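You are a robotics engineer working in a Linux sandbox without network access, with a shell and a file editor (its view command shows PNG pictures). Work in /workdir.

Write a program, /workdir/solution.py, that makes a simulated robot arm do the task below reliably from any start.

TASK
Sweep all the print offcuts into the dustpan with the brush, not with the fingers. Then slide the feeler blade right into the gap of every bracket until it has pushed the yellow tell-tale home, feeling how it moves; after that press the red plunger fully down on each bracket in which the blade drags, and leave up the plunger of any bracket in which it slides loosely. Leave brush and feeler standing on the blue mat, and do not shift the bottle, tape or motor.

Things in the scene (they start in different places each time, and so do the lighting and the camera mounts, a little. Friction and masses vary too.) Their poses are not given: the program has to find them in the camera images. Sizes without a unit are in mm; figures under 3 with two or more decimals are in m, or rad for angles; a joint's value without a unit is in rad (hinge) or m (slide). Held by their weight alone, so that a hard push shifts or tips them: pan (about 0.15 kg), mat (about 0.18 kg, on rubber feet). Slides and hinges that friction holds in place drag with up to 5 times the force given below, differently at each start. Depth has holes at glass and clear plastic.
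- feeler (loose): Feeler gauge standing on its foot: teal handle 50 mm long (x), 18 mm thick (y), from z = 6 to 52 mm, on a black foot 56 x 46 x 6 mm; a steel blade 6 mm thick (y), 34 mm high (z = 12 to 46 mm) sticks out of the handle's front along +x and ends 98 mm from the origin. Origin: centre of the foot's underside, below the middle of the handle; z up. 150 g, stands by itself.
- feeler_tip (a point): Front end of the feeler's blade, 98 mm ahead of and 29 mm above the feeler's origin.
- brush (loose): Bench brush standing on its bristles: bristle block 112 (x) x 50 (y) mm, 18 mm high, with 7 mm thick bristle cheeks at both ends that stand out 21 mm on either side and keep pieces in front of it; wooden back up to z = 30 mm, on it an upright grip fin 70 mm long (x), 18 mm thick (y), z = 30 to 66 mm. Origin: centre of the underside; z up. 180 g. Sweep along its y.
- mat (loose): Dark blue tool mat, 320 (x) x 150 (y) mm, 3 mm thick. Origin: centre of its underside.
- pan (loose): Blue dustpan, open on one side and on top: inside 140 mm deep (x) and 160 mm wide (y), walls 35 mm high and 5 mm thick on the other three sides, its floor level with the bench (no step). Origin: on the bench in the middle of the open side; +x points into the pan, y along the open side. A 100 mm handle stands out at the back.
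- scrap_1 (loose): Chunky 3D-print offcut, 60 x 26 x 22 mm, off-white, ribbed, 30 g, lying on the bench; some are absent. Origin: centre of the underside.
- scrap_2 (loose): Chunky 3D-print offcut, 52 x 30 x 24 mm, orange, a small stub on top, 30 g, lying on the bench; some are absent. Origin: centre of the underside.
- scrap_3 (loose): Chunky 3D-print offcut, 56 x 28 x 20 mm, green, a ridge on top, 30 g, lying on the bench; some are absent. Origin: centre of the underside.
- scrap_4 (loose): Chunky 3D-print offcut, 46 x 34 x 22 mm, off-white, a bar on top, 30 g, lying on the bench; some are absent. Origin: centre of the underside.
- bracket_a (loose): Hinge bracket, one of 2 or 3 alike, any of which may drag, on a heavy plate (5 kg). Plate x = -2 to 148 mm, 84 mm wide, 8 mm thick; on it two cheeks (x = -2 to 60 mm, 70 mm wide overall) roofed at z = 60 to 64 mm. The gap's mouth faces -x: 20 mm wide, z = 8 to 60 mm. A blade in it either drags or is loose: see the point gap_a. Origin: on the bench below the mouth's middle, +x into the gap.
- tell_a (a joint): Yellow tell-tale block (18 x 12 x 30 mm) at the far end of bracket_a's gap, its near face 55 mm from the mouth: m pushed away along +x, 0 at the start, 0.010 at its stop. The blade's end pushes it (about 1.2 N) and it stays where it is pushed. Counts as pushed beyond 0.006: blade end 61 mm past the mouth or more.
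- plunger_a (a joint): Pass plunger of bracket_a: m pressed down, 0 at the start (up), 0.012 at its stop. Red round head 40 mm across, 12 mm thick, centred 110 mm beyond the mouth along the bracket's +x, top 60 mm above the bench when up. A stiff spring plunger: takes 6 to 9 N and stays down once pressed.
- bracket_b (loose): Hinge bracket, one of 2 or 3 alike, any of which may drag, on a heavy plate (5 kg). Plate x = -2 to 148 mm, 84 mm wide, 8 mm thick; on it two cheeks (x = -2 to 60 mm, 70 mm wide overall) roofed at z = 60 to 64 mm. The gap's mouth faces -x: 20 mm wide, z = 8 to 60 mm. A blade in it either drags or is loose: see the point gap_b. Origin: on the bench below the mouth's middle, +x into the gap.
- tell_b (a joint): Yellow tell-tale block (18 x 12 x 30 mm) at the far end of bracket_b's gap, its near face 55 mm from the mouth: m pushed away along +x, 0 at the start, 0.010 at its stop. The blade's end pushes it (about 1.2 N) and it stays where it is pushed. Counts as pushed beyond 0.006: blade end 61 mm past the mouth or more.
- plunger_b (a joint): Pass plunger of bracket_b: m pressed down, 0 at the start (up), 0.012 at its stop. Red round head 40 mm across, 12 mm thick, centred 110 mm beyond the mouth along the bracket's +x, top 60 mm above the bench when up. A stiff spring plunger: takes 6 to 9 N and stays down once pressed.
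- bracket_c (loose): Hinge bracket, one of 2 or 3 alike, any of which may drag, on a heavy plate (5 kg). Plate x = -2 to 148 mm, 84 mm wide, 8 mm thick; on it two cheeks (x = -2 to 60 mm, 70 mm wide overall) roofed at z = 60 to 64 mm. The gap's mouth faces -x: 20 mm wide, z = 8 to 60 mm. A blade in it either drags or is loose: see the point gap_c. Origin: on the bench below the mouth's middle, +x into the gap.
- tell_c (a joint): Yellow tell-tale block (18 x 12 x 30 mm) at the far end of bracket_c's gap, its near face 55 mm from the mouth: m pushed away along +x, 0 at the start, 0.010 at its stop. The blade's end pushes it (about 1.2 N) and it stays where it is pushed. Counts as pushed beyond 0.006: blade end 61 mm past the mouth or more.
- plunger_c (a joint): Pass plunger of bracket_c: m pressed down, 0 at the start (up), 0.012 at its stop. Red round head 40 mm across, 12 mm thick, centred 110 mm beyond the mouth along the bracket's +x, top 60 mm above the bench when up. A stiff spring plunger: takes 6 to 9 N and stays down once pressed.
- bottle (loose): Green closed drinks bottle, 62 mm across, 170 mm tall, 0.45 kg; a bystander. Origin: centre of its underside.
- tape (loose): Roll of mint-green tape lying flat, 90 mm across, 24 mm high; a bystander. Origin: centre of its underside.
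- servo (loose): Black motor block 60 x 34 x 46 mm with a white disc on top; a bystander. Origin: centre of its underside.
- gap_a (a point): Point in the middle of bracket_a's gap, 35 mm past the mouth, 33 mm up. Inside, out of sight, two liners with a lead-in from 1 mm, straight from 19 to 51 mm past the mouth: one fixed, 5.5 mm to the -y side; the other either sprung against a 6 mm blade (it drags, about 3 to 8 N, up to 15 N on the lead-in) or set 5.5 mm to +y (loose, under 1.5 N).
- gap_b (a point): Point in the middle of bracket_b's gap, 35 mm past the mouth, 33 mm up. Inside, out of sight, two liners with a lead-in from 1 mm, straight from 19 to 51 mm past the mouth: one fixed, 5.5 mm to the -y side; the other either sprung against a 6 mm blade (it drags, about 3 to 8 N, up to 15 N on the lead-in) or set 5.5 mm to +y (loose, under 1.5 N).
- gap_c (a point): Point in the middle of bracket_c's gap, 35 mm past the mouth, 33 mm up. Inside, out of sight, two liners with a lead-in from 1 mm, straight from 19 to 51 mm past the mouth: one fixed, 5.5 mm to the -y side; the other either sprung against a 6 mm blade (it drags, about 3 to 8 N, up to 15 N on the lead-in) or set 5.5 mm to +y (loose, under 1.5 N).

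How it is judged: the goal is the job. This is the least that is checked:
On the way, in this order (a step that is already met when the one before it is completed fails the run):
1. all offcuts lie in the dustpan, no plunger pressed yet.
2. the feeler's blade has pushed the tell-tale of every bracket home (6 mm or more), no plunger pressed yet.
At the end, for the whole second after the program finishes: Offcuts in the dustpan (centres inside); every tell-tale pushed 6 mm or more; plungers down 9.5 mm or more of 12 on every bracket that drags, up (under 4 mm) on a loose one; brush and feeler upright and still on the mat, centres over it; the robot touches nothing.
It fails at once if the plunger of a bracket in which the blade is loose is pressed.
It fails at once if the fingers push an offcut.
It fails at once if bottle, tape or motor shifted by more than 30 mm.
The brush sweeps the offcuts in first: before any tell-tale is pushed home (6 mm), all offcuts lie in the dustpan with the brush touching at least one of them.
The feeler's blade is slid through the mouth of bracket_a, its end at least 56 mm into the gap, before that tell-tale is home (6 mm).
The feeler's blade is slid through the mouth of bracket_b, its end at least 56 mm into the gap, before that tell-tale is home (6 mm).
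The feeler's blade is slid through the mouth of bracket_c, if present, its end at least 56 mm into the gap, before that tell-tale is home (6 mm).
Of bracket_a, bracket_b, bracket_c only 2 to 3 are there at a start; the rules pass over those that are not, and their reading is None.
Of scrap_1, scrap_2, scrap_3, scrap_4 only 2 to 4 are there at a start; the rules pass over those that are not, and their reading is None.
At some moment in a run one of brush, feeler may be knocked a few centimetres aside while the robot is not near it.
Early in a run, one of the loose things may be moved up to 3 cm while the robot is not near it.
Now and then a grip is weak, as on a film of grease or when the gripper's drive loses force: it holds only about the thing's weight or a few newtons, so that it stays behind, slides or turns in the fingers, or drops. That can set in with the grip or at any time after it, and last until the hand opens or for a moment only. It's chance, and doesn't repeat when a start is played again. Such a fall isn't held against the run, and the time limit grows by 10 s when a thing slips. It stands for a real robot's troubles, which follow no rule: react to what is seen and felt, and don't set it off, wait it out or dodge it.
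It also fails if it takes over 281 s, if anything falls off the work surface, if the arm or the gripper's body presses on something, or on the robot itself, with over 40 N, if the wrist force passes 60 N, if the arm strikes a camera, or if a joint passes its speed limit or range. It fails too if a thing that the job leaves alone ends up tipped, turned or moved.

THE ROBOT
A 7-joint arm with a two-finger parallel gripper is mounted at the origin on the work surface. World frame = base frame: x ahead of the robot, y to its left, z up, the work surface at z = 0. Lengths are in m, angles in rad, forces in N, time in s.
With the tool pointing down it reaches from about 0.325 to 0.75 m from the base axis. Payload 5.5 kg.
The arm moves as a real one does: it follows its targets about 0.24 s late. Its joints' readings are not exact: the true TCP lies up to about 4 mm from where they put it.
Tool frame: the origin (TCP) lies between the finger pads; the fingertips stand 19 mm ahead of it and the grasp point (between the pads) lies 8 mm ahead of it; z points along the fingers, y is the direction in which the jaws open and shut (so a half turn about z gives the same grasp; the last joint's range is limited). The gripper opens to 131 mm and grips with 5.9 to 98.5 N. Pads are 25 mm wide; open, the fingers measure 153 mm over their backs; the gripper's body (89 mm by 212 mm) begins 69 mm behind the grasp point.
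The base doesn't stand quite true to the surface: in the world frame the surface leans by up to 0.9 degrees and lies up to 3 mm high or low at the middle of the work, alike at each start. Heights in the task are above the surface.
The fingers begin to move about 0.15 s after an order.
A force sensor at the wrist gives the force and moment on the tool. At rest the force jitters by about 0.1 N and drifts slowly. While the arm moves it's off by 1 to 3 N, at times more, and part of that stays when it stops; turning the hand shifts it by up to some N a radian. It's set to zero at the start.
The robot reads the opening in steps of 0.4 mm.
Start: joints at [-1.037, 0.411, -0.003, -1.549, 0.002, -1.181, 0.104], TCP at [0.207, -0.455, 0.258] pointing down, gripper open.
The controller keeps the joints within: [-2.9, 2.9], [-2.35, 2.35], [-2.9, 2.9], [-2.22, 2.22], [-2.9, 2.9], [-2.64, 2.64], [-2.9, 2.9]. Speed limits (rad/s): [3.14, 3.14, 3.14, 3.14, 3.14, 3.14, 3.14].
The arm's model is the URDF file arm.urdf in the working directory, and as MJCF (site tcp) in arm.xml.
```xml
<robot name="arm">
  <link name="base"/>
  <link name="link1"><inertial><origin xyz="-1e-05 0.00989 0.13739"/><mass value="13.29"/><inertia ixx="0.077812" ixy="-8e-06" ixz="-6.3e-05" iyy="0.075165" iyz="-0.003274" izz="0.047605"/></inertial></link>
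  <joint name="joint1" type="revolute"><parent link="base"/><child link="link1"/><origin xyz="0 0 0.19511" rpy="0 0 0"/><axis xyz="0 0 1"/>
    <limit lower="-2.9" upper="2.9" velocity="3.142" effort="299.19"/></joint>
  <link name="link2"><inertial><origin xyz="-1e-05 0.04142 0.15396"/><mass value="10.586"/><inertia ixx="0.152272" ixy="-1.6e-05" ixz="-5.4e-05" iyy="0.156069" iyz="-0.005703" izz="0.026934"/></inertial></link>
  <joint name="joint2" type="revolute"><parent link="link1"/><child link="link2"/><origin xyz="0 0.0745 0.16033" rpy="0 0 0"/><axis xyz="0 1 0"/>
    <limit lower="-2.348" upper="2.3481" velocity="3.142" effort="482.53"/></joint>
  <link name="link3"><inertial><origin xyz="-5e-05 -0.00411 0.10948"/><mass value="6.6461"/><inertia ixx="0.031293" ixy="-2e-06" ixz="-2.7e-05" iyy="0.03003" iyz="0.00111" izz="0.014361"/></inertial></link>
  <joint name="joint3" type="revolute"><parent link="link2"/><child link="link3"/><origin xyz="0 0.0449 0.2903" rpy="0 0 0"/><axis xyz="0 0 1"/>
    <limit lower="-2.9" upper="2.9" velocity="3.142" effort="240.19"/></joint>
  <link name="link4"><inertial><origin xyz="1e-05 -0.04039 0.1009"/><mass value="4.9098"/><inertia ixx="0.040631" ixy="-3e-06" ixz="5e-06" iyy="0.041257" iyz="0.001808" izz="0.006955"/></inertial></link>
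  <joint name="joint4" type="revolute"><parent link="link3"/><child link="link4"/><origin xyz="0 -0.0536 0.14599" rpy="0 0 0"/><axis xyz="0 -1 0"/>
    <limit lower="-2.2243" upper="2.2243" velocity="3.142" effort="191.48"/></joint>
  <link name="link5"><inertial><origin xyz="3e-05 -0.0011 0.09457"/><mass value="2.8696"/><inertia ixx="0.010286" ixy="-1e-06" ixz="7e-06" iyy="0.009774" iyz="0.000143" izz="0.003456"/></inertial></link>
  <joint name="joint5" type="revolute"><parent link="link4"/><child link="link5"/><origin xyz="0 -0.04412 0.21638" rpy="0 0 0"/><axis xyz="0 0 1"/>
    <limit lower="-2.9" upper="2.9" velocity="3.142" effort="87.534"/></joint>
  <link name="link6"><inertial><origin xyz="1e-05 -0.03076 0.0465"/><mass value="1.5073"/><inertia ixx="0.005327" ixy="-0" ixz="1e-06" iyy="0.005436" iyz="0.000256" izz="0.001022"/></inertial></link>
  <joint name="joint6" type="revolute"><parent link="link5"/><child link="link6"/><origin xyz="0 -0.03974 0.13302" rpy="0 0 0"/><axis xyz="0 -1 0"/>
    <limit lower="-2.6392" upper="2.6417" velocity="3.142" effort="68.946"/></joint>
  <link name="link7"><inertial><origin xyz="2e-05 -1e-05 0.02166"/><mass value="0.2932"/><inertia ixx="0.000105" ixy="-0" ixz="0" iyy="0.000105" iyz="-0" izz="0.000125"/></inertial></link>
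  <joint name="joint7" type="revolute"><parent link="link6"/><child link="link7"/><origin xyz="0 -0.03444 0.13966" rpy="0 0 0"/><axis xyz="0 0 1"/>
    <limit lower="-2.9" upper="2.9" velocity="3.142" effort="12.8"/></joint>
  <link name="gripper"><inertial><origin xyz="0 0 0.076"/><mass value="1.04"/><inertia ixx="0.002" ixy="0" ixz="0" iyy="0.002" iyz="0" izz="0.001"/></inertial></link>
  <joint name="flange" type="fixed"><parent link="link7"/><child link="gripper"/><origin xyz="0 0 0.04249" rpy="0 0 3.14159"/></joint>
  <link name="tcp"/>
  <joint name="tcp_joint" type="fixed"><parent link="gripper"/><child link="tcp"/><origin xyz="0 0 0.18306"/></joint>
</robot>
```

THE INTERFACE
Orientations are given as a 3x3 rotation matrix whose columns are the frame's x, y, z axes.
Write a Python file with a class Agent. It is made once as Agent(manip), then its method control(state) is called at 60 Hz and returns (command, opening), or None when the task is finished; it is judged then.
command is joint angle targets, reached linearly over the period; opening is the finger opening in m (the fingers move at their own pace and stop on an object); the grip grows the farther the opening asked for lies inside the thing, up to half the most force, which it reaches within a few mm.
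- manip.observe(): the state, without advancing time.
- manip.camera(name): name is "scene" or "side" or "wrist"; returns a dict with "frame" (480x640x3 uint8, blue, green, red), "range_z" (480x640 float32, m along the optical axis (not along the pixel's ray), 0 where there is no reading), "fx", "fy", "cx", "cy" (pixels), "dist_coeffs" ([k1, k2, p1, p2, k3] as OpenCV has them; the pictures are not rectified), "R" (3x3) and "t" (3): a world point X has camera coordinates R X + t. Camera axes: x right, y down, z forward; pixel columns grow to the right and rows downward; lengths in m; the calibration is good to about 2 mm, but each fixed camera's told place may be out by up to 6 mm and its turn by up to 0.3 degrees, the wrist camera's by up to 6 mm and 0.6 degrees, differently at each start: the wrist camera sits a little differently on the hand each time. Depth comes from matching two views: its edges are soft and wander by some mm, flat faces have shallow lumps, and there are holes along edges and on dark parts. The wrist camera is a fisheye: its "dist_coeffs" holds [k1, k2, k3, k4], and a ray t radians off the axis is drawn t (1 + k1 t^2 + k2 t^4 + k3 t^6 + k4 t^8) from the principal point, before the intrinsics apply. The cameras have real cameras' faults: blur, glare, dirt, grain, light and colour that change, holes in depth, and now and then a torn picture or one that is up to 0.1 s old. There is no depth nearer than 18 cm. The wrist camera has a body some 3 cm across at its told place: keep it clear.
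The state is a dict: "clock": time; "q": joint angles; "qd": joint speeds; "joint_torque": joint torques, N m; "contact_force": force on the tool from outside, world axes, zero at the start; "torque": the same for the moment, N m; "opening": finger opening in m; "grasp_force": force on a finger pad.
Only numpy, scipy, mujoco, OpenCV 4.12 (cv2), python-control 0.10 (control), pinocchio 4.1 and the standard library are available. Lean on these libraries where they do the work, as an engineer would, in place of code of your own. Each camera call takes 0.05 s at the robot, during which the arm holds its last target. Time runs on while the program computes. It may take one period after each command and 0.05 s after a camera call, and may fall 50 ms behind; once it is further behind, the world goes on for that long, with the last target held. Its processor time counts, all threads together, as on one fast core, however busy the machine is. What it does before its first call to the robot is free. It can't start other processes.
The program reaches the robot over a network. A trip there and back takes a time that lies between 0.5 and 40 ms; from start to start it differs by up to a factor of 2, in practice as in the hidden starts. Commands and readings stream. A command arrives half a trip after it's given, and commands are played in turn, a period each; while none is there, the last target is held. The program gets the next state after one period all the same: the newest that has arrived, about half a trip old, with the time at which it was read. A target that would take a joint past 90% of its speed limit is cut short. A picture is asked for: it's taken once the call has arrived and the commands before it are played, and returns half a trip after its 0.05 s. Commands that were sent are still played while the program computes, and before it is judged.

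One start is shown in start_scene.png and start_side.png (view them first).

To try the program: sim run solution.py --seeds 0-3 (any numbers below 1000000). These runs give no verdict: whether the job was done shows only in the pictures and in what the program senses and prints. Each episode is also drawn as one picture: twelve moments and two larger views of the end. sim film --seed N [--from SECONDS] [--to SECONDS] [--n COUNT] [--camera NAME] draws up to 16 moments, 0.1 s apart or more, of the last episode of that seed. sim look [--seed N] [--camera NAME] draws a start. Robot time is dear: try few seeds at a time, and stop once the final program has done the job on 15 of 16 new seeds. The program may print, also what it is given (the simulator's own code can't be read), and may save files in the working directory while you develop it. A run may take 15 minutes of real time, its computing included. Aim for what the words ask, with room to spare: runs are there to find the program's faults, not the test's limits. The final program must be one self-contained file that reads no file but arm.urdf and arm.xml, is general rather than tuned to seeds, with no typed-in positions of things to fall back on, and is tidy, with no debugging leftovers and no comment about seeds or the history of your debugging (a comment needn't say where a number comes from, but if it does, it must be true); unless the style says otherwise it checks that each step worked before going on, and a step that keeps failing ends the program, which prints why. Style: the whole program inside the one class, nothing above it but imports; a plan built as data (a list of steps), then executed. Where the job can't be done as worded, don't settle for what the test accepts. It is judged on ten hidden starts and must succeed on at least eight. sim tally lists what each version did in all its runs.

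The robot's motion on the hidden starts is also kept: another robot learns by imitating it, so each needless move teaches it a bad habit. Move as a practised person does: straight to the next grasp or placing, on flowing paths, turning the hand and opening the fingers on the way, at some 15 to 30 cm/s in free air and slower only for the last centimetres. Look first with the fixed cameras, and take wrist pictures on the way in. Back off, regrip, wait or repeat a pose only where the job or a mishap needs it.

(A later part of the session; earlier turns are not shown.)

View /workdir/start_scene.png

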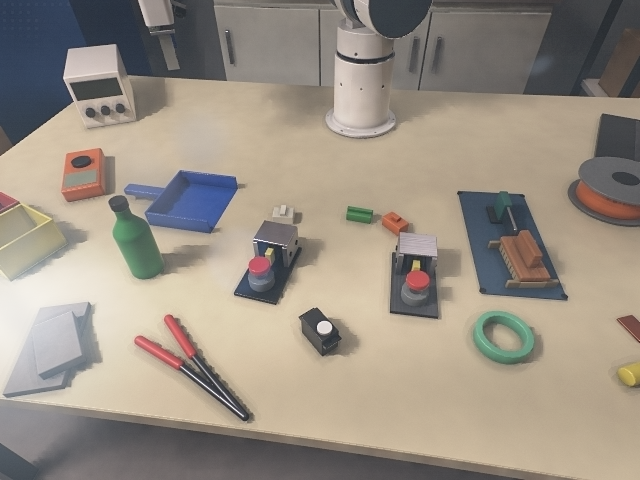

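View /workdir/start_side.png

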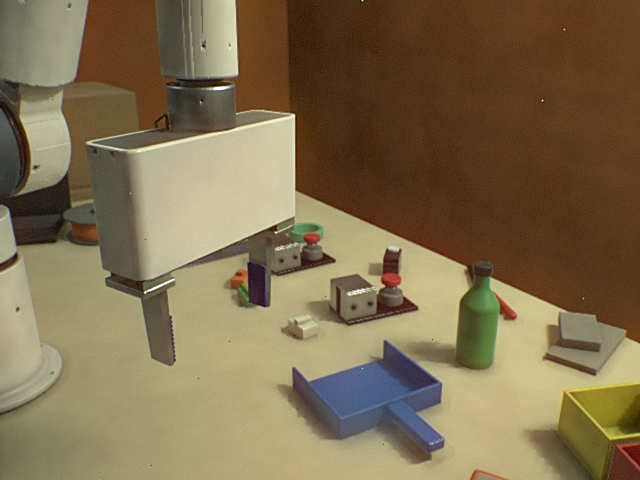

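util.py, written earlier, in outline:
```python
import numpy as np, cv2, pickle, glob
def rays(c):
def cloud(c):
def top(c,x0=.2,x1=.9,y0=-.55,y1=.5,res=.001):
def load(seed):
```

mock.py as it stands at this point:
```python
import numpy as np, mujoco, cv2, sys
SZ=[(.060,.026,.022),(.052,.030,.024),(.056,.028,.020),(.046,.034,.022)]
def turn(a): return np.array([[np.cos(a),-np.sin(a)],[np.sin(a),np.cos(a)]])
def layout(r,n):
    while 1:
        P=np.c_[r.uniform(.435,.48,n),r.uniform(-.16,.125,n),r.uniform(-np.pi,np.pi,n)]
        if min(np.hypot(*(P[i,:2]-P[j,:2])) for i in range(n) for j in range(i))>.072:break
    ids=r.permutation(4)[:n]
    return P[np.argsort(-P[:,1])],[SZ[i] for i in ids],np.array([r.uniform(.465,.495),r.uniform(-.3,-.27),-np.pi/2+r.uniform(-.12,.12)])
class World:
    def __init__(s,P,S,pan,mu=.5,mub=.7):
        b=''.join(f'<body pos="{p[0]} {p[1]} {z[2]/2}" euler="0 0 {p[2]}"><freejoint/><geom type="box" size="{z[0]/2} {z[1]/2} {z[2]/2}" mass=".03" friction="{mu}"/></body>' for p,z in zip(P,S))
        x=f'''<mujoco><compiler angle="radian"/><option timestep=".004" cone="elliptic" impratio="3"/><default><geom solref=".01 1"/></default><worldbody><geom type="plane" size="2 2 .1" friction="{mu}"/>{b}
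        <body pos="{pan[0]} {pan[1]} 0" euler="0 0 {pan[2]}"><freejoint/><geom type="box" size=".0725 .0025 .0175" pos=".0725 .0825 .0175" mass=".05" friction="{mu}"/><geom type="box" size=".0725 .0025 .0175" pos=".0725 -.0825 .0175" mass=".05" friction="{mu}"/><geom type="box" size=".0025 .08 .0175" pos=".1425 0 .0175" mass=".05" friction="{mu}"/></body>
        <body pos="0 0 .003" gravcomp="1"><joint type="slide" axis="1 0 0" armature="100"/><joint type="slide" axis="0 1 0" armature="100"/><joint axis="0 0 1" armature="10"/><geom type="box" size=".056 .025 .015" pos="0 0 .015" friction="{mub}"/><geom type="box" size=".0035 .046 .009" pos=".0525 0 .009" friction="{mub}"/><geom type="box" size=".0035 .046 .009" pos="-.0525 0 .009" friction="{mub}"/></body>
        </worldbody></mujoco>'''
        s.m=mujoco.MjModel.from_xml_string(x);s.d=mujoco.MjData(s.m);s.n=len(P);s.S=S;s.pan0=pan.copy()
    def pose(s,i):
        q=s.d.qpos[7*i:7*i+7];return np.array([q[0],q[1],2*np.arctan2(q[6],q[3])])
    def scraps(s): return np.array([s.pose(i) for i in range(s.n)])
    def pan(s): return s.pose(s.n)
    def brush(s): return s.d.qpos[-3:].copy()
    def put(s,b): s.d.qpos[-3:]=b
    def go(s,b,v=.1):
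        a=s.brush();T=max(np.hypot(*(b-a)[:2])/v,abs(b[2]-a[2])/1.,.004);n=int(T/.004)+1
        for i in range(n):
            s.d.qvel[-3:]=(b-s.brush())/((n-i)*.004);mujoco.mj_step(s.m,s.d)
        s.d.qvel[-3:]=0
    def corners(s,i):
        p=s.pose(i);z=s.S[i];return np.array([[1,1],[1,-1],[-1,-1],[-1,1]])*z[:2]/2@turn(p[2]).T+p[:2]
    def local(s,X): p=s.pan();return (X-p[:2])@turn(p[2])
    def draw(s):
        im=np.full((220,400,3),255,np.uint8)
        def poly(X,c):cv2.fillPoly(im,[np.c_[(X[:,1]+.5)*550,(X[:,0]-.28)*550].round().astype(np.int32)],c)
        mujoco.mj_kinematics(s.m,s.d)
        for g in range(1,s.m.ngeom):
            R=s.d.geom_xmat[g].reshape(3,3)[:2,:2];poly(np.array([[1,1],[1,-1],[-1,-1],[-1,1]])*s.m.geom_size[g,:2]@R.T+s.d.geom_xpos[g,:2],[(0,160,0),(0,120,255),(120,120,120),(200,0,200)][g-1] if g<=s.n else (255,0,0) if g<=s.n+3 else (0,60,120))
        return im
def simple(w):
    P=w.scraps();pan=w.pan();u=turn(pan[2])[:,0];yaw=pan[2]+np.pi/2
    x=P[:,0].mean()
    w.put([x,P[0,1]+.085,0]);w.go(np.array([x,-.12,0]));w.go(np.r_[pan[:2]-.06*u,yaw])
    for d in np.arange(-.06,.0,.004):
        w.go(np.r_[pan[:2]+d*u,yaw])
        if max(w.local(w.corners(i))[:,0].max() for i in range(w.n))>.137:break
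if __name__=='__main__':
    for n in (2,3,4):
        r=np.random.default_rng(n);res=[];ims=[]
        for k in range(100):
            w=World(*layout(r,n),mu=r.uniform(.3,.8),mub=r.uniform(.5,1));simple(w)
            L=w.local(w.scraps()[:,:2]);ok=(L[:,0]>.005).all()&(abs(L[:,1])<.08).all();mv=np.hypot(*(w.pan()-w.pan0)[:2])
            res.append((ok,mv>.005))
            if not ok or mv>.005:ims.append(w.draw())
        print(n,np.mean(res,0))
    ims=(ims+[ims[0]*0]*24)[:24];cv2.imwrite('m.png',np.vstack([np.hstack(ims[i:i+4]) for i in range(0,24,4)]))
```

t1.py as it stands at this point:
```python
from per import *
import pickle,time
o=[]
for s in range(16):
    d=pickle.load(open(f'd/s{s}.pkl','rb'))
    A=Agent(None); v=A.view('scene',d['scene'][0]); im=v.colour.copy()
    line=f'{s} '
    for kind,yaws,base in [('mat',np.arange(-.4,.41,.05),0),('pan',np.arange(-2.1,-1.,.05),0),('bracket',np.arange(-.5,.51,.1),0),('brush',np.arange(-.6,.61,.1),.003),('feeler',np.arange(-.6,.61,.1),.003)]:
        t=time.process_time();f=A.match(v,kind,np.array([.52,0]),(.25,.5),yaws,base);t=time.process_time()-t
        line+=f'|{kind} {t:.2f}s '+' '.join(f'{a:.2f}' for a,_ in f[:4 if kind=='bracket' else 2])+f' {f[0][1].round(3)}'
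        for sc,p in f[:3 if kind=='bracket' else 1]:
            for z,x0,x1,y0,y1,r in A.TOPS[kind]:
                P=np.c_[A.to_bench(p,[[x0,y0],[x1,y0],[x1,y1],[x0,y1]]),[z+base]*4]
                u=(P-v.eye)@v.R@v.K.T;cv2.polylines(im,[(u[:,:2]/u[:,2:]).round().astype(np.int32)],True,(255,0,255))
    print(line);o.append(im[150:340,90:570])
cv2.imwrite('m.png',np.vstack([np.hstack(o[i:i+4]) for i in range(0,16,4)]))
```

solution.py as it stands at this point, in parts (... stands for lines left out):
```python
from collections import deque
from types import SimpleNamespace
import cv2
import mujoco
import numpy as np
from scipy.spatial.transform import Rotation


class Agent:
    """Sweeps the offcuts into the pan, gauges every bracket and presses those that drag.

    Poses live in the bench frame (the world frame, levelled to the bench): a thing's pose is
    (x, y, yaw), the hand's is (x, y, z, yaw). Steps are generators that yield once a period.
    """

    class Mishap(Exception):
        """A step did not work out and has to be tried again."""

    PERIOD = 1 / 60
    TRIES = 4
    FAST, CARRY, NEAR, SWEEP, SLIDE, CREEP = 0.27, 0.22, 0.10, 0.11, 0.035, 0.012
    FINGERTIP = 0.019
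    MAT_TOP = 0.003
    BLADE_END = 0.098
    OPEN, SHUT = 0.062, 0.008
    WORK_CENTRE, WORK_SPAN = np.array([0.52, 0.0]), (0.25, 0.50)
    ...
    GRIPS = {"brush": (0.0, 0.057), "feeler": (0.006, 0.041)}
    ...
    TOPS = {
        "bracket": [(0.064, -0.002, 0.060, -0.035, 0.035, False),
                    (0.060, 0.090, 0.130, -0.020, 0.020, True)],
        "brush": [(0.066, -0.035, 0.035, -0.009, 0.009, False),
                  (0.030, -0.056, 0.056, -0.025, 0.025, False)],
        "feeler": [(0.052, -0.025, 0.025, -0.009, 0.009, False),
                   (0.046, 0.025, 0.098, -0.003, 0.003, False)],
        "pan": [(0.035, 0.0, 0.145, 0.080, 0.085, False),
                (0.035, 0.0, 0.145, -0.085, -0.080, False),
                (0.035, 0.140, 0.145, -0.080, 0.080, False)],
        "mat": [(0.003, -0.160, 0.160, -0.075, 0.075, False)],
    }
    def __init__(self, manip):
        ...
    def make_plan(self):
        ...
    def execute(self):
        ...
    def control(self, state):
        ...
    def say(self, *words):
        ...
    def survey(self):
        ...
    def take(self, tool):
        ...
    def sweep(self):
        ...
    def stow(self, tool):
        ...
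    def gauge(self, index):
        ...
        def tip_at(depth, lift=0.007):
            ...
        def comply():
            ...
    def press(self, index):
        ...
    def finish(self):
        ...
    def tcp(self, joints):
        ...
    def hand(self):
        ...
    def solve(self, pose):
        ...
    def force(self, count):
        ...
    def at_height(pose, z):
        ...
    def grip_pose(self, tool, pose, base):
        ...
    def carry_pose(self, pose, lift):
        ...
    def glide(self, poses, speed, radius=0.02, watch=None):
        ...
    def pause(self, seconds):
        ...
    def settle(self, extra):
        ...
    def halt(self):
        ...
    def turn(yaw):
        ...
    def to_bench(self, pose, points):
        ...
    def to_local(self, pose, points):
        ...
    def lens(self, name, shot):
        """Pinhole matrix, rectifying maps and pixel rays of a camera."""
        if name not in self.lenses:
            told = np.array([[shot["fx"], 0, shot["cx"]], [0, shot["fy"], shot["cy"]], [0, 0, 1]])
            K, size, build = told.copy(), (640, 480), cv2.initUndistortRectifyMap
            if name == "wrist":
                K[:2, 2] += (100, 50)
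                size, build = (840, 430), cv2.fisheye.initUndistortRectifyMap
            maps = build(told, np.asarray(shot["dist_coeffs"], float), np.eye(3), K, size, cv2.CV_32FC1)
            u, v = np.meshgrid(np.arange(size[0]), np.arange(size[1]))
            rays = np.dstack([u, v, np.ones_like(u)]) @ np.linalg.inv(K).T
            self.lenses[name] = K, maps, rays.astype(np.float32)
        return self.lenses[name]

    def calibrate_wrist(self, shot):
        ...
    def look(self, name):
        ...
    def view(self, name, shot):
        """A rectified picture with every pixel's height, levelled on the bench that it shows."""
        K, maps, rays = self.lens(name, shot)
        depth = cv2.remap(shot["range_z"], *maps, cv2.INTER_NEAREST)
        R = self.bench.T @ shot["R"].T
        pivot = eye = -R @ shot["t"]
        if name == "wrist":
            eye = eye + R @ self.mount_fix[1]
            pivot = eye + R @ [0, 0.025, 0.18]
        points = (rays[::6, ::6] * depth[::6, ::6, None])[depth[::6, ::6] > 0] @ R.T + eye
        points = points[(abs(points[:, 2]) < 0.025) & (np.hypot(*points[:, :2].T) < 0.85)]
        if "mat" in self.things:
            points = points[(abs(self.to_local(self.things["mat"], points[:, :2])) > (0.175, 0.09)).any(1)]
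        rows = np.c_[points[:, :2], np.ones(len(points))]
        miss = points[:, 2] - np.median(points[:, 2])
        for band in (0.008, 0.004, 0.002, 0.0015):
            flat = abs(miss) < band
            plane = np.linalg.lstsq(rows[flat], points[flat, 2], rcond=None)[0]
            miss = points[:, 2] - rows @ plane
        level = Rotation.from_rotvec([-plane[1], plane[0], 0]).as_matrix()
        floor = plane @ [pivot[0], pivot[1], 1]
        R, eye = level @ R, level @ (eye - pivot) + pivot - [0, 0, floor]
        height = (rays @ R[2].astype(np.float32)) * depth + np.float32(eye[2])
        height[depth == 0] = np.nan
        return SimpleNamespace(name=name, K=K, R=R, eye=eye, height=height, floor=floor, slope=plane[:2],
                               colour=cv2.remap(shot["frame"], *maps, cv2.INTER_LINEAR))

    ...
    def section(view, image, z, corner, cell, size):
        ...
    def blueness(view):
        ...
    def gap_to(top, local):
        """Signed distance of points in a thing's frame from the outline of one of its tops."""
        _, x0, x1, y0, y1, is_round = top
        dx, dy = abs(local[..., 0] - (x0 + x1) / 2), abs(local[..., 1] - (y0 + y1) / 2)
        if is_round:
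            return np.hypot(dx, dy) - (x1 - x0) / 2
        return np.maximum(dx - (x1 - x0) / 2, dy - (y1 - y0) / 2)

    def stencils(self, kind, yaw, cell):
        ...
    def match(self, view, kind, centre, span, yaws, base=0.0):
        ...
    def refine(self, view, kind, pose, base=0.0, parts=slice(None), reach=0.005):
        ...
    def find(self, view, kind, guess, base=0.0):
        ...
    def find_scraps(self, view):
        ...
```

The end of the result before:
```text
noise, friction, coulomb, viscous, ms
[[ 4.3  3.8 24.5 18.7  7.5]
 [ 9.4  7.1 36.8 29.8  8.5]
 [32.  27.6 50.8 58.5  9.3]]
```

```bash
cd /workdir; python3 - <<'E'
t=open('mock.py').read()
t=t.replace("""        for i in range(n):
            s.d.qvel[-3:]=(b-s.brush())/((n-i)*.004);mujoco.mj_step(s.m,s.d)
""","""        s.d.qvel[-3:]=(b-a)/(n*.004);mujoco.mj_step(s.m,s.d,n)
""")
open('mock.py','w').write(t)
E
cat > fb2.py <<'E'
from mock import *
from multiprocessing import Pool
LOOKS=(-.25,-.19,-.13)
def trial(a):
    n,k,p=a;r=np.random.default_rng(1000*n+k)
    w=World(*layout(r,n),mu=r.uniform(.3,.8),mub=r.uniform(.5,1));pan=w.pan()
    def look(): return np.array([w.local(w.corners(i)) for i in range(w.n)])+r.normal(size=(w.n,1,2))*.003
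    def W(u,v,y): return np.r_[np.array([u,v])@turn(pan[2]).T+pan[:2],y+pan[2]+np.pi/2]
    C=look();c=C.mean(1);u=u0=C[...,0].min()-.045
    mid=(C[...,1].min()+C[...,1].max())/2
    v=mid+p[0]*(c[0,1]-mid);y=0;w.put(W(u,v,y))
    v1=mid*p[1];tv=v1;ty=-p[2]*mid/.2
    looks=[l for l in LOOKS];pend=None;end=.005;e=0;vh=mid
    while u<end:
        if looks and u>looks[0]:
            looks.pop(0);C=look();m=C[C[...,0].max(1)>u+.025]
            if len(m):pend=(u+.035,(m[...,1].min()+m[...,1].max())/2,v,m[...,0].max()-u,len(looks))
        if pend and u>=pend[0]:
            _,h,vb,ln,j=pend;pend=None;e=h-vb
            g=p[3+4*j:7+4*j]
            tv=g[0]*e+g[1]*vb;ty=(g[2]*e+g[3]*vb)/.1
        room=.017+max(-u-.05,0)*.4
        u+=.005;v+=np.clip(np.clip(tv,-room,room)-v,-.0025,.0025)
        lim=np.clip((-u-.02)*4,.06,.4);y+=np.clip(np.clip(ty,-lim,lim)-y,-.025,.025)
        w.go(W(u,v,y))
        if u>-.1 and max(w.local(w.corners(i))[:,0].max() for i in range(w.n))>.137:break
    L=w.local(w.scraps()[:,:2]);ok=(L[:,0]>.005).all()&(abs(L[:,1])<.08).all();d=w.pan()-w.pan0;mv=np.hypot(*d[:2])+abs(d[2])*.05
    return .4*(1-ok)+min(mv/.02,1.5),ok,mv>.005,mv>.015
if __name__=='__main__':
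  with Pool(4) as P:
    ev=lambda p,ks,n=4:np.mean(P.map(trial,[(n,k,p) for k in ks]),0)
    m=np.array([0,.5,.3]+[0,0,-.3,-.2]+[.3,.2,-.5,-.3]+[.3,.4,-.3,-.3]);sd=np.full(15,.35);r=np.random.default_rng(0)
    z=np.zeros(15);z[1]=.5
    print('zero',ev(z,range(500,900)),flush=True)
    for it in range(14):
        ks=range(1000+it*100,1080+it*100);X=r.normal(size=(10,15));X=np.r_[X,-X]
        f=np.array([ev(m+sd*x,ks)[0] for x in X]);o=np.argsort(f)[:6];wt=np.log(6.5)-np.log(np.arange(1,7))
        m=m+sd*(wt@X[o])/wt.sum()*.8;sd*=.95
        print(it,f.mean().round(3),m.round(2),flush=True)
    for n in (4,3,2):print(n,ev(m,range(500,900),n),ev(z,range(500,900),n))
E
time OMP_NUM_THREADS=1 python3 fb2.py
```

```text
zero [0.34104155 0.605      0.21       0.1       ]
0 0.321 [ 0.09  0.67  0.37 -0.36 -0.05 -0.37 -0.44  0.36  0.08 -0.69 -0.44  0.44
  0.53 -0.13 -0.22]
1 0.311 [ 0.13  0.66  0.63 -0.51 -0.07 -0.37 -0.48  0.44  0.1  -0.68 -0.43  0.61
  0.54  0.06 -0.31]
2 0.273 [-0.02  0.89  0.65 -0.44  0.   -0.42 -0.56  0.53  0.24 -0.76 -0.3   0.54
  0.57  0.04 -0.29]
3 0.241 [-0.03  0.97  0.9  -0.5   0.04 -0.43 -0.6   0.63  0.13 -0.68 -0.44  0.28
  0.47  0.17 -0.23]
4 0.197 [ 0.05  1.06  1.21 -0.66 -0.01 -0.35 -0.69  0.75  0.15 -0.72 -0.44  0.25
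  0.5   0.09 -0.43]
5 0.191 [ 0.01  1.01  1.16 -0.85 -0.   -0.42 -0.74  0.8   0.25 -0.73 -0.5   0.28
  0.5   0.12 -0.36]
6 0.179 [-0.04  1.1   1.07 -0.98 -0.01 -0.3  -0.8   0.79  0.35 -0.76 -0.4   0.17
  0.41  0.05 -0.48]
7 0.253 [-0.04  1.13  1.06 -1.06  0.06 -0.43 -0.64  0.84  0.46 -0.62 -0.43  0.15
  0.52 -0.07 -0.32]
8 0.24 [-0.09  1.01  1.02 -0.85 -0.06 -0.58 -0.71  0.86  0.44 -0.57 -0.46  0.31
  0.63 -0.19 -0.4 ]
9 0.217 [-0.11  1.1   0.97 -0.92 -0.03 -0.55 -0.74  0.79  0.63 -0.47 -0.49  0.32
  0.58 -0.16 -0.32]
10 0.213 [-0.3   1.19  1.01 -0.95  0.04 -0.38 -0.69  0.75  0.67 -0.5  -0.45  0.31
  0.54 -0.29 -0.37]
11 0.229 [-0.34  1.17  0.95 -0.96  0.06 -0.45 -0.68  0.75  0.66 -0.54 -0.43  0.29
  0.55 -0.31 -0.39]
12 0.223 [-0.29  1.25  0.94 -0.98  0.17 -0.36 -0.7   0.69  0.6  -0.52 -0.45  0.33
  0.55 -0.37 -0.33]
13 0.232 [-0.24  1.17  0.95 -1.01  0.19 -0.36 -0.64  0.67  0.49 -0.51 -0.47  0.27
  0.56 -0.43 -0.41]
4 [0.20210051 0.7675     0.1        0.0525    ] [0.34104155 0.605      0.21       0.1       ]
3 [0.04919862 0.9425     0.025      0.01      ] [0.15568772 0.7925     0.085      0.04      ]
2 [0.00239696 0.9975     0.0025     0.        ] [0.05577628 0.9225     0.04       0.01      ]

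real	24m16.027s
user	89m23.506s
sys	0m4.097s
```

```bash
cd /workdir; cat > fb3.py <<'E'
from mock import *
from multiprocessing import Pool
def trial(a):
    n,k,p=a;r=np.random.default_rng(1000*n+k)
    w=World(*layout(r,n),mu=r.uniform(.3,.8),mub=r.uniform(.5,1));pan=w.pan()
    def look(): return np.array([w.local(w.corners(i)) for i in range(w.n)])+r.normal(size=(w.n,1,2))*.003
    def W(u,v,y): return np.r_[np.array([u,v])@turn(pan[2]).T+pan[:2],y+pan[2]+np.pi/2]
    C=look();u=u0=C[...,0].min()-.045
    # line through the aim point that best centres the pieces
    X=C.reshape(-1,2);sl=np.linspace(-.4,.4,81);off=X[:,1]-sl[:,None]*(X[:,0]-p['aim'])
    s=sl[np.abs(off).max(1).argmin()] if p['fit'] else sl[(off**2).sum(1).argmin()]
    v=s*(u-p['aim']);y=np.arctan(s)*p['sq'];w.put(W(u,v,y));ty=y;tv=None
    looks=list(p['looks']);pend=None;end=.005
    while u<end:
        if looks and u>looks[0]:
            looks.pop(0);C=look();m=C[C[...,0].max(1)>u+.025]
            if len(m):pend=(u+.035,(m[...,1].min()+m[...,1].max())/2,v,len(looks),(m[...,1].max()-m[...,1].min())/2)
        if pend and u>=pend[0]:
            _,h,vb,j,hw=pend;pend=None;e=h-vb
            if j==0:
                tv=-p['ctr']*e if not p['need'] else np.clip(0,-(.072-hw)-e,(.072-hw)-e) if hw<.072 else -e
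            else: tv=p['chase']*h
            ty=-p['gy']*h
        room=.017+max(-u-.05,0)*.4
        u+=.005;v+=np.clip(np.clip(s*(u-p['aim']) if tv is None else tv,-room,room)-v,-.0025,.0025)
        lim=np.clip((-u-.02)*4,.06,.4);y+=np.clip(np.clip(ty,-lim,lim)-y,-.025,.025)
        w.go(W(u,v,y))
        if u>-.1 and max(w.local(w.corners(i))[:,0].max() for i in range(w.n))>.137:break
    L=w.local(w.scraps()[:,:2]);ok=(L[:,0]>.005).all()&(abs(L[:,1])<.08).all();d=w.pan()-w.pan0;mv=np.hypot(*d[:2])+abs(d[2])*.05
    return .4*(1-ok)+min(mv/.02,1.5),ok,mv>.005,mv>.015
if __name__=='__main__':
  with Pool(4) as P:
    b=dict(aim=0,fit=1,sq=1,looks=(),ctr=1,chase=.6,gy=5,need=0)
    for d in [{},dict(fit=0),dict(aim=.05),dict(aim=-.04),dict(looks=(-.13,)),dict(looks=(-.15,)),dict(looks=(-.13,),gy=0),dict(looks=(-.2,-.13)),dict(looks=(-.2,-.13),chase=1),dict(looks=(-.2,-.13),chase=1,gy=8),dict(looks=(-.2,-.13),need=1),dict(looks=(-.25,-.19,-.13),chase=.8)]:
        print(d,[np.mean(P.map(trial,[(n,k,{**b,**d}) for k in range(500,900)]),0).round(3) for n in (4,3)],flush=True)
E
time OMP_NUM_THREADS=1 python3 fb3.py
```

```text
{} [array([0.267, 0.79 , 0.198, 0.092]), array([0.083, 0.932, 0.072, 0.018])]
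{'fit': 0} [array([0.25 , 0.765, 0.18 , 0.078]), array([0.073, 0.935, 0.062, 0.018])]
{'aim': 0.05} [array([0.233, 0.81 , 0.162, 0.092]), array([0.073, 0.948, 0.055, 0.032])]
{'aim': -0.04} [array([0.247, 0.79 , 0.165, 0.082]), array([0.077, 0.93 , 0.052, 0.03 ])]
{'looks': (-0.13,)} [array([0.207, 0.788, 0.115, 0.052]), array([0.054, 0.928, 0.022, 0.008])]
{'looks': (-0.15,)} [array([0.21 , 0.778, 0.122, 0.058]), array([0.061, 0.915, 0.025, 0.008])]
{'looks': (-0.13,), 'gy': 0} [array([0.213, 0.785, 0.128, 0.058]), array([0.055, 0.93 , 0.025, 0.008])]
{'looks': (-0.2, -0.13)} [array([0.217, 0.785, 0.138, 0.062]), array([0.053, 0.925, 0.02 , 0.008])]
{'looks': (-0.2, -0.13), 'chase': 1} [array([0.234, 0.795, 0.162, 0.08 ]), array([0.067, 0.935, 0.048, 0.02 ])]
{'looks': (-0.2, -0.13), 'chase': 1, 'gy': 8} [array([0.236, 0.805, 0.162, 0.082]), array([0.059, 0.932, 0.038, 0.012])]
{'looks': (-0.2, -0.13), 'need': 1} [array([0.221, 0.792, 0.15 , 0.06 ]), array([0.058, 0.928, 0.028, 0.012])]
{'looks': (-0.25, -0.19, -0.13), 'chase': 0.8} [array([0.219, 0.798, 0.142, 0.068]), array([0.064, 0.938, 0.038, 0.015])]

real	7m44.729s
user	28m46.859s
sys	0m1.510s
```

```bash
cd /workdir; cp solution.py v1.py; cat > solution.py <<'E'
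from collections import deque
from types import SimpleNamespace

import cv2
import mujoco
import numpy as np
from scipy.spatial.transform import Rotation


class Agent:
    """Sweeps the offcuts into the pan, gauges every bracket and presses those that drag.

    Poses are in the bench frame, the world frame levelled to the bench: (x, y, yaw) for a thing,
    (x, y, z, yaw) for the hand. Steps are generators that yield once a control period.
    """

    class Mishap(Exception):
        """A step did not work out and has to be tried again."""

    class Slip(Mishap):
        """The tool is no longer held as it was gripped."""

    PERIOD = 1 / 60
    TRIES, STROKES = 5, 7
    FAST, CARRY, NEAR, SWEEP, SLIDE, CREEP = 0.27, 0.22, 0.10, 0.12, 0.04, 0.015  # m/s
    BUMP = 18.0  # N, more than any step expects unless it says so
    OPEN, SHUT = 0.062, 0.008
    FINGERTIP = 0.019
    MAT_TOP = 0.003
    BRUSH_LIFT, BLADE_LIFT = 0.004, 0.007
    BRUSH_FACE, BLADE_END = 0.025, 0.098
    PAN_DEPTH, PAN_PLAY = 0.140, 0.016
    PLUNGER = (0.110, 0.0)
    CELL = 0.002
    WORKSPACE = np.array([0.52, 0.0]), (0.26, 0.50)  # centre and half size of the area searched

    # grip: the TCP's (x, z) in the tool's frame. rest: its place on the mat, in the mat's frame.
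    # nose: (x, z) of its front end. ledge: (x0, x1, y0, y1, z) of a face seen beside the fingers.
    TOOLS = {
        "brush": SimpleNamespace(grip=(0.0, 0.057), rest=(0.092, 0.0), nose=(0.056, 0.030),
                                 ledge=(0.030, 0.050, 0.015, 0.021, 0.030)),
        "feeler": SimpleNamespace(grip=(0.006, 0.041), rest=(-0.100, 0.0), nose=(0.098, 0.046),
                                  ledge=(0.021, 0.026, 0.015, 0.020, 0.006)),
    }
    # Flat tops by which a thing is recognised, in its own frame: (height, x0, x1, y0, y1, is round).
    TOPS = {
        "bracket": [(0.064, -0.002, 0.060, -0.035, 0.035, False), (0.060, 0.090, 0.130, -0.020, 0.020, True)],
        "brush": [(0.066, -0.035, 0.035, -0.009, 0.009, False), (0.030, -0.056, 0.056, -0.025, 0.025, False)],
        "feeler": [(0.052, -0.025, 0.025, -0.009, 0.009, False), (0.046, 0.025, 0.098, -0.003, 0.003, False)],
        "pan": [(0.035, 0.0, 0.145, 0.080, 0.085, False), (0.035, 0.0, 0.145, -0.085, -0.080, False),
                (0.035, 0.140, 0.145, -0.080, 0.080, False)],
        "mat": [(0.003, -0.160, 0.160, -0.075, 0.075, False)],
    }
    # Further parts, which only count as obstacles.
    PARTS = {
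        "bracket": [(0.008, -0.002, 0.148, -0.042, 0.042, False), (0.050, 0.060, 0.136, -0.026, 0.026, False)],
        "brush": [(0.018, 0.049, 0.056, -0.046, 0.046, False), (0.018, -0.056, -0.049, -0.046, 0.046, False)],
        "feeler": [(0.006, -0.028, 0.028, -0.023, 0.023, False)],
        "pan": [(0.035, 0.145, 0.245, -0.015, 0.015, False)],
    }

    def __init__(self, manip):
        cv2.setNumThreads(1)
        self.manip = manip
        self.model = mujoco.MjModel.from_xml_path("arm.xml")
        self.data = mujoco.MjData(self.model)
        self.lenses, self.stencil_store = {}, {}
        self.bench, self.floor = np.eye(3), 0.0
        self.shifts = {"scene": np.zeros(3), "side": np.zeros(3)}
        self.mount = None
        self.things, self.brackets, self.drags = {}, [], {}
        self.clutter, self.views = np.zeros((0, 3)), []
        self.held, self.opening = None, 0.131
        self.state = self.hand = self.target = self.command = self.joints = None
        self.trim = np.zeros(4)
        self.smoothers = [deque(maxlen=16), deque(maxlen=7)]
        self.forces, self.tare = deque(maxlen=12), np.zeros(3)
        self.force_limit, self.needs_grip = self.BUMP, True
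        self.runner = self.execute()

    # ------------------------------------------------------------------------------------ plan

    def make_plan(self):
        """The job as a list of (action, its arguments, the tool that it needs in hand)."""
        brackets = range(len(self.brackets))
        return [("sweep", (), "brush"),
                ("stow", (), "brush"),
                *[("gauge", (i,), "feeler") for i in brackets],
                ("stow", (), "feeler"),
                *[("press", (i,), None) for i in brackets],
                ("inspect", (), None)]

    def execute(self):
        self.joints = np.array(self.state["q"])
        self.restart(self.hand)
        if not (yield from self.attempt("survey", (), None)):
            return
        for step in self.make_plan():
            if not (yield from self.attempt(*step)):
                return
        self.say("job done")

    def attempt(self, action, arguments, tool):
        """Runs one step until it works, tidying up after each mishap. False if it never does."""
        mishap = None
        for _ in range(self.TRIES):
            try:
                if mishap:
                    yield from self.recover(mishap)
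                self.force_limit, self.needs_grip = self.BUMP, True
                if tool and not self.held:
                    yield from self.take(tool)
                yield from getattr(self, action)(*arguments)
                return True
            except self.Mishap as error:
                mishap = error
                self.say(f"{action}: {mishap}")
        self.say(f"giving up, '{action}' failed {self.TRIES} times, lastly because {mishap}")
        return False

    def control(self, state):
        self.state = state
        self.hand = self.measure_hand()
        self.forces.append(self.bench.T @ state["contact_force"])
        if self.hand[2] > 0.10:
            self.tare += 0.02 * self.force(1)
        try:
            next(self.runner)
        except StopIteration:
            return None
        pose = self.target + [0, 0, self.floor, 0]
        for smoother in self.smoothers:
            smoother.append(pose)
            pose = np.mean(smoother, axis=0)
        self.command = pose + self.trim - [0, 0, self.floor, 0]
        return self.solve(pose + self.trim), self.opening

    def say(self, text):
        print(f"{self.state['clock']:6.1f} s  {text}")

    # ----------------------------------------------------------------------------------- steps

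    def survey(self):
        """Levels the bench frame, ties the three cameras to the hand and finds everything."""
        yield
        shots = {name: self.manip.camera(name) for name in ("scene", "side", "wrist")}
        self.things, self.bench = {}, np.eye(3)
        self.shifts = {name: np.zeros(3) for name in self.shifts}
        slope = np.mean([self.view(name, shots[name]).slope for name in self.shifts], axis=0)
        self.bench = Rotation.from_rotvec([slope[1], -slope[0], 0]).as_matrix()
        self.calibrate_wrist(shots["wrist"])
        scene, side, wrist = (self.view(name, shot) for name, shot in shots.items())
        self.floor = wrist.floor
        self.restart(self.measure_hand())

        turns = np.arange(-0.6, 0.61, 0.1)
        pan = self.match(scene, "pan", *self.WORKSPACE, turns - np.pi / 2, least=0.45)
        if not pan:
            raise self.Mishap("the pan is not to be seen")
        close = self.locate(wrist, "pan", pan[0], least=0.25)
        for view in (scene, side):
            far = self.locate(view, "pan", pan[0], least=0.3)
            if close is not None and far is not None:
                self.shifts[view.name][:2] = close[:2] - far[:2]
                view.eye += self.shifts[view.name]
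        self.things["pan"] = self.locate(scene, "pan", pan[0], least=0.3) if close is None else close

        for tool in self.TOOLS:
            found = self.match(scene, tool, *self.WORKSPACE, turns, self.MAT_TOP, least=0.58)
            if not found:
                raise self.Mishap(f"the {tool} is not to be seen")
            self.things[tool] = found[0]
        between = (self.things["brush"] + self.things["feeler"]) / 2
        self.things["mat"] = self.locate(scene, "mat", between * [1, 1, 0], least=0.2)
        self.brackets = sorted(self.match(scene, "bracket", *self.WORKSPACE, turns, least=0.58),
                               key=lambda pose: np.linalg.norm(pose[:2] - between[:2]))
        if self.things["mat"] is None or len(self.brackets) < 2:
            raise self.Mishap("the mat or the brackets are not to be seen")
        self.clutter = self.find_clutter(scene)
        self.say(f"found {len(self.brackets)} brackets")

    def take(self, tool):
        """Flies to a tool, has a close look on the way down, and grips it."""
        self.opening = self.OPEN
        for _ in range(2):
            guess = self.things[tool]
            above = self.at_height(self.grip_pose(tool), 0.145)
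            rise = [self.at_height(self.target, 0.14)] if self.target[2] < 0.11 else []
            yield from self.glide(rise + [above], self.FAST, 0.05)
            yield from self.glide([self.at_height(above, 0.112)], 0.06)
            yield from self.until(lambda: np.linalg.norm((self.hand - above)[:2]) < 0.005)
            seen = self.locate(self.look("wrist"), tool, guess, least=0.3)
            if seen is None:
                self.search(tool)
                raise self.Mishap(f"the {tool} is not where it was")
            self.things[tool] = seen
            if np.linalg.norm(seen[:2] - guess[:2]) < 0.03:
                break
        grip = self.grip_pose(tool)
        if np.linalg.norm((grip - above)[:2]) > 0.015:
            yield from self.glide([self.at_height(grip, 0.105)], self.NEAR)
        yield from self.glide([self.at_height(grip, 0.095), grip], self.NEAR)
        yield from self.until(lambda: np.linalg.norm((self.hand - grip)[:3]) < 0.005)
        yield from self.grip(tool)

    def grip(self, tool):
        """Shuts the fingers, checks the grip and measures how the tool sits in them."""
        for _ in range(3):
            self.opening = self.SHUT
            yield from self.tick()
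            self.views = [self.look("scene"), self.look("side")]
            self.refresh(self.views[0], but=tool)
            yield from self.until(lambda: self.state["grasp_force"] > 30 or self.state["opening"] < 0.012, 0.5)
            view = self.look("wrist")
            yield from self.tick()
            if not 0.015 < self.state["opening"] < 0.022:
                self.opening = self.OPEN
                raise self.Mishap(f"the fingers missed the {tool}")
            if self.state["grasp_force"] > 30:
                break
            self.say(f"the grip on the {tool} is weak, gripping again")
            self.opening = self.OPEN
            yield from self.until(lambda: self.state["opening"] > 0.025)
        self.target[2] += self.floor - view.floor
        self.floor = view.floor
        self.held = SimpleNamespace(name=tool, x=self.TOOLS[tool].grip[0],
                                    z=view.hand[2] - self.base_under(self.things[tool]))
        slide, sag = np.nan_to_num(self.play_in_hand(view))
        self.held.x -= slide
        self.held.z += sag * (abs(sag) > 0.003)
        self.tare += self.force(4)

    def sweep(self):
        """Strokes offcuts into the pan until none is seen outside it."""
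        for count in range(self.STROKES):
            strays, inside = self.find_offcuts(self.views)
            if not strays:
                if not len(inside):
                    self.views = [self.look("scene"), self.look("side")]
                    raise self.Mishap("no offcuts are to be seen")
                self.say(f"offcuts in the pan after {count} stroke(s)")
                return
            stroke = self.plan_stroke(strays, inside) or self.plan_nudge(strays, inside)
            if not stroke:
                self.views = [self.look("scene"), self.look("side")]
                raise self.Mishap("the brush cannot get behind an offcut")
            try:
                yield from self.run_stroke(stroke)
            finally:
                self.views = [self.look(name) for name in ("scene", "side", "wrist")]
                self.refresh(self.views[0], but="brush")
        raise self.Mishap("offcuts are still outside the pan")

    def run_stroke(self, stroke):
        pan = self.things["pan"]

        def brush_at(local):
            yaw = (pan[2] + local[2] + np.pi) % np.pi - np.pi / 2
            return self.hand_for([*self.to_bench(pan, local[:2]), yaw], self.BRUSH_LIFT)

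        path = [brush_at(pose) for pose in stroke.path]
        if self.base_height() > 0.012 or np.linalg.norm((path[0] - self.target) * [1, 1, 0, 0.1]) > 0.035:
            yield from self.carry_brush(path[0])
            self.check_hold(self.look("wrist"))
            yield from self.glide([path[0]], self.NEAR)
            if stroke.run_up < 0.02:
                yield from self.until(lambda: self.hand[2] < path[0][2] + 0.008)
        else:
            yield from self.glide([self.at_height(self.target, path[0][2])], self.NEAR)

        start, gate, end = stroke.path[0], stroke.path[-2], stroke.path[-1]
        if stroke.enters and start[0] < -0.2:
            outlook = start + (gate - start) * (-0.105 - start[0]) / (gate[0] - start[0])
            yield from self.glide([brush_at(outlook)], self.SWEEP)
            path = [path[0], *map(brush_at, self.aim_heap(self.look("side"), gate, end))]
        yield from self.glide(path[1:], 0.07)
        yield from self.until(lambda: np.linalg.norm((self.hand - path[-1])[:2]) < 0.002)

    def carry_brush(self, goal):
        """Lifts the brush over whatever is in the way and starts it down towards a hand pose."""
        route = [self.target.copy(), goal]
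        on_mat = [self.base_under(pose) > 0 for pose in route]
        if on_mat[0] != on_mat[1]:
            # Between feeler and brackets, so that a dropped brush lands on the bare bench.
            blade = self.to_bench(self.things["feeler"], [0.06, 0])
            route.insert(1, np.array([blade[0], blade[1] - 0.08, 0, 0]))
        tall = self.obstacles("pan", "brush")
        way = []
        for pose in route:
            is_tight = len(way) == 1 < len(route) - 1 or self.clearance("brush", pose[[0, 1, 3]], tall) < 0.03
            way.append(self.at_height(pose, self.held.z + (0.088 if is_tight else 0.052)))
        yield from self.glide(way + [self.at_height(goal, goal[2] + 0.032)], self.CARRY, 0.045)

    def carry_feeler(self, goal, lift):
        """The waypoints that back the blade clear of everything and take it across, low, to a pose."""
        start = self.tool_pose(self.target)
        low, high = sorted((start[1], goal[1]))
        others = self.obstacles("pan", "feeler")
        others = others[(others[:, 1] > low - 0.045) & (others[:, 1] < high + 0.045)]
        clear_x = others[:, 0].min(initial=1.0) - self.BLADE_END - 0.028
        way = []
        for pose in (start, np.asarray(goal)):
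            back = np.clip(pose[0] - clear_x, 0, 0.12)
            way.append(self.hand_for([*self.to_bench(pose, [-back, 0]), pose[2]], lift))
        return ([self.at_height(self.target, way[0][2])] if self.base_height() < 0.005 else []) + way

    def gauge(self, index):
        """Slides the blade into a bracket up to the tell-tale's stop and out again, feeling the drag."""
        def blade_at(depth):
            pose = self.brackets[index]
            return [*self.to_bench(pose, [depth - self.BLADE_END, 0]), pose[2]]

        def hand_at(depth):
            return self.hand_for(blade_at(depth), self.BLADE_LIFT)

        yield from self.leave_gap()
        yield from self.glide(self.carry_feeler(blade_at(-0.034), 0.016), self.CARRY, 0.03)
        yield from self.glide([hand_at(-0.014)], 0.06)
        yield from self.until(lambda: np.linalg.norm((self.hand - self.target)[:2]) < 0.004)
        view = self.look("wrist")
        self.check_hold(view)
        self.brackets[index] = self.find_mouth(view, self.brackets[index])
        self.floor = view.floor

        axes = Rotation.from_euler("z", self.brackets[index][2]).as_matrix()
        felt = {"free": [], "in": [], "out": []}
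        self.tare += self.force(6)
        self.force_limit = 28.0

        def feel(phase):
            """Notes (depth, force along, across and up), and gives way to a sideways push."""
            push, depth = self.force(3) @ axes, self.blade_depth(self.brackets[index])
            if phase == "in" and depth < -0.003:
                phase = "free"
            felt[phase].append([depth, *push])
            give = np.clip(0.001 * (push[1] - np.clip(push[1], -0.7, 0.7)), -0.008, 0.008)
            self.trim[:3] += axes[:, 1] * give * self.PERIOD
            return depth, -push[0]

        def meets_stop():
            depth, resistance = feel("in")
            pushing = [-along for at, along, _, _ in felt["in"] if depth - 0.004 < at < depth - 0.0015]
            return resistance > 21 or (depth > 0.0605 and resistance > max(pushing, default=20) + 3)

        stopped = yield from self.glide([hand_at(-0.006), hand_at(0.060)], self.SLIDE, 0.005, meets_stop)
        if not stopped:
            stopped = yield from self.glide([hand_at(0.088)], self.CREEP, watch=meets_stop)
        deepest = self.blade_depth(self.brackets[index])
        self.restart(hand_at(deepest), self.trim)
        yield from self.glide([hand_at(-0.016)], 0.06, watch=lambda: not feel("out"))
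        yield from self.until(lambda: feel("out")[0] < 0.015)
        self.absorb_trim()
        if not stopped:
            raise self.Slip("the blade met no stop")
        if not 0.061 < deepest < 0.071:
            raise self.Mishap(f"the blade stopped {deepest * 1000:.0f} mm into the gap")
        self.drags[index] = self.judge(index, felt)

    def judge(self, index, felt):
        """Whether the blade dragged, from the forces along the liners' straight on both ways."""
        rest = np.median(felt["free"], axis=0)[1:] if felt["free"] else np.zeros(3)
        drags = []
        for phase, sign, low, high in (("in", -1, 0.030, 0.051), ("out", 1, 0.024, 0.048)):
            samples = np.array(felt[phase])
            push = samples[(samples[:, 0] > low) & (samples[:, 0] < high), 1:] - rest
            # Rubbing on one liner or on the floor is no drag: keep the moments with least side load.
            load = np.linalg.norm(push[:, 1:], axis=1)
            calm = load <= max(1.5, np.percentile(load, 30))
            drags.append(np.median(sign * push[calm, 0] - 0.5 * np.maximum(load[calm] - 1.5, 0)))
        words = f"bracket {index + 1} resists with {drags[0]:.1f} N going in and {drags[1]:.1f} N coming out"
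        mean = np.mean(drags)
        if not (mean > 2.2 and min(drags) > 1.2 or mean < 1.6 and max(drags) < 2.5):
            raise self.Mishap(f"{words}, which is neither drag nor play")
        self.say(f"{words}: {'it drags' if mean > 2.2 else 'it is loose'}")
        return mean > 2.2

    def leave_gap(self):
        """Draws the blade straight back if a mishap left it in a bracket."""
        for pose in self.brackets:
            depth, across = self.to_local(pose, self.to_bench(self.tool_pose(self.target), [self.BLADE_END, 0]))
            if depth > -0.005 and abs(across) < 0.05:
                self.force_limit = 28.0
                back = self.at_height(self.target, self.held.z + self.BLADE_LIFT)
                back[:2] -= self.turn(pose[2])[:, 0] * (depth + 0.02)
                yield from self.glide([self.at_height(self.target, back[2]), back], 0.06)

    def stow(self):
        """Stands the tool in hand on a free part of the mat."""
        tool = self.held.name
        self.needs_grip = False
        if tool == "brush":
            self.things[tool] = self.free_spot(tool)
            yield from self.carry_brush(self.hand_for(self.things[tool], self.MAT_TOP + 0.035))
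            self.refresh(self.look("scene"), but=tool)
        else:
            yield from self.leave_gap()
            way = self.carry_feeler(self.free_spot(tool), 0.018)
            short = way[-1] + (way[-2] - way[-1]) * min(1, 0.07 / (np.linalg.norm(way[-2] - way[-1]) + 1e-9))
            yield from self.glide(way[:-1] + [short], self.CARRY, 0.03)
            self.refresh(self.look("scene"), but=tool)
        spot = self.free_spot(tool)
        down = self.hand_for(spot, self.MAT_TOP)
        way = self.carry_feeler(spot, 0.018)[-1:] if tool == "feeler" else [self.at_height(down, self.target[2])]
        yield from self.glide(way + [self.at_height(down, down[2] + (0.015 if tool == "feeler" else 0.035))], 0.16)
        if self.sits_true(self.look("wrist")):
            yield from self.glide([self.at_height(down, down[2] + 0.008)], self.NEAR)
        yield from self.set_down(down[2])

    def set_down(self, z):
        """Lowers the tool until it stands, or the hand is at height z, and lets go."""
        self.force_limit, self.needs_grip = 45.0, False
        base = self.tare[2] if self.hand[2] < 0.10 else np.mean(self.forces, axis=0)[2]

        def stands():
            return self.force(2)[2] + self.tare[2] - base > 5

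        touched = yield from self.glide([self.at_height(self.target, z)], 0.025, watch=stands)
        if not touched:
            yield from self.until(lambda: stands() or self.hand[2] < z + 0.001)
        if stands():
            self.restart(self.hand + [0, 0, 0.001, 0])
        self.things[self.held.name] = self.tool_pose(self.hand)
        self.held, self.opening = None, self.OPEN
        yield from self.until(lambda: self.state["opening"] > 0.0185)

    def press(self, index):
        """Presses a dragging bracket's plunger to its stop with the shut fingertips."""
        if not self.drags[index]:
            return
        pose = self.brackets[index]
        head = np.r_[self.to_bench(pose, self.PLUNGER), 0.060 + self.FINGERTIP, pose[2] / 2]
        height = head[2] + (0.022 if self.opening == 0 else 0.04)
        rise = self.at_height(self.target, height)
        yield from self.glide([self.at_height(rise, max(self.target[2], height - 0.012))], self.CARRY)
        self.opening = 0.0
        yield from self.glide([rise, self.at_height(head, height), self.at_height(head, head[2] + 0.016)],
                              self.FAST, 0.03)
        yield from self.glide([self.at_height(head, head[2] + 0.002)], self.SLIDE)
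        self.force_limit = 52.0
        felt = []

        def bottoms():
            push = self.force(2)[2]
            if push > 3.5:
                felt.append((self.hand[2], push))
            before = [force for z, force in felt if z > self.hand[2] + 0.001]
            return push > 46 or (self.hand[2] < head[2] - 0.008 and push > max(before, default=10) + 2.5)

        stopped = yield from self.glide([self.at_height(head, head[2] - 0.028)], self.CREEP, watch=bottoms)
        travel = felt[0][0] - self.hand[2] if felt else 0.0
        depth = head[2] - self.hand[2]
        self.restart(self.hand)
        yield from self.glide([self.at_height(head, head[2] + 0.008)], self.NEAR)
        yield from self.until(lambda: self.force(2)[2] < 10)
        if not stopped or max(travel, depth) < 0.0105:
            raise self.Mishap(f"plunger {index + 1} gave only {travel * 1000:.1f} mm")
        self.say(f"plunger {index + 1} pressed by {travel * 1000:.1f} mm")

    def inspect(self):
        """Lifts the hand clear, looks the finished job over and puts right what has been upset."""
        yield from self.glide([self.at_height(self.target, 0.125)], self.CARRY)
        yield from self.until(lambda: self.hand[2] > 0.12)
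        view = self.look("scene")
        self.refresh(view)
        for tool in self.TOOLS:
            if self.locate(view, tool, self.things[tool], least=0.5) is None:
                self.search(tool)
            if (abs(self.to_local(self.things["mat"], self.things[tool][:2])) > (0.145, 0.062)).any():
                yield from self.take(tool)
                yield from self.stow()
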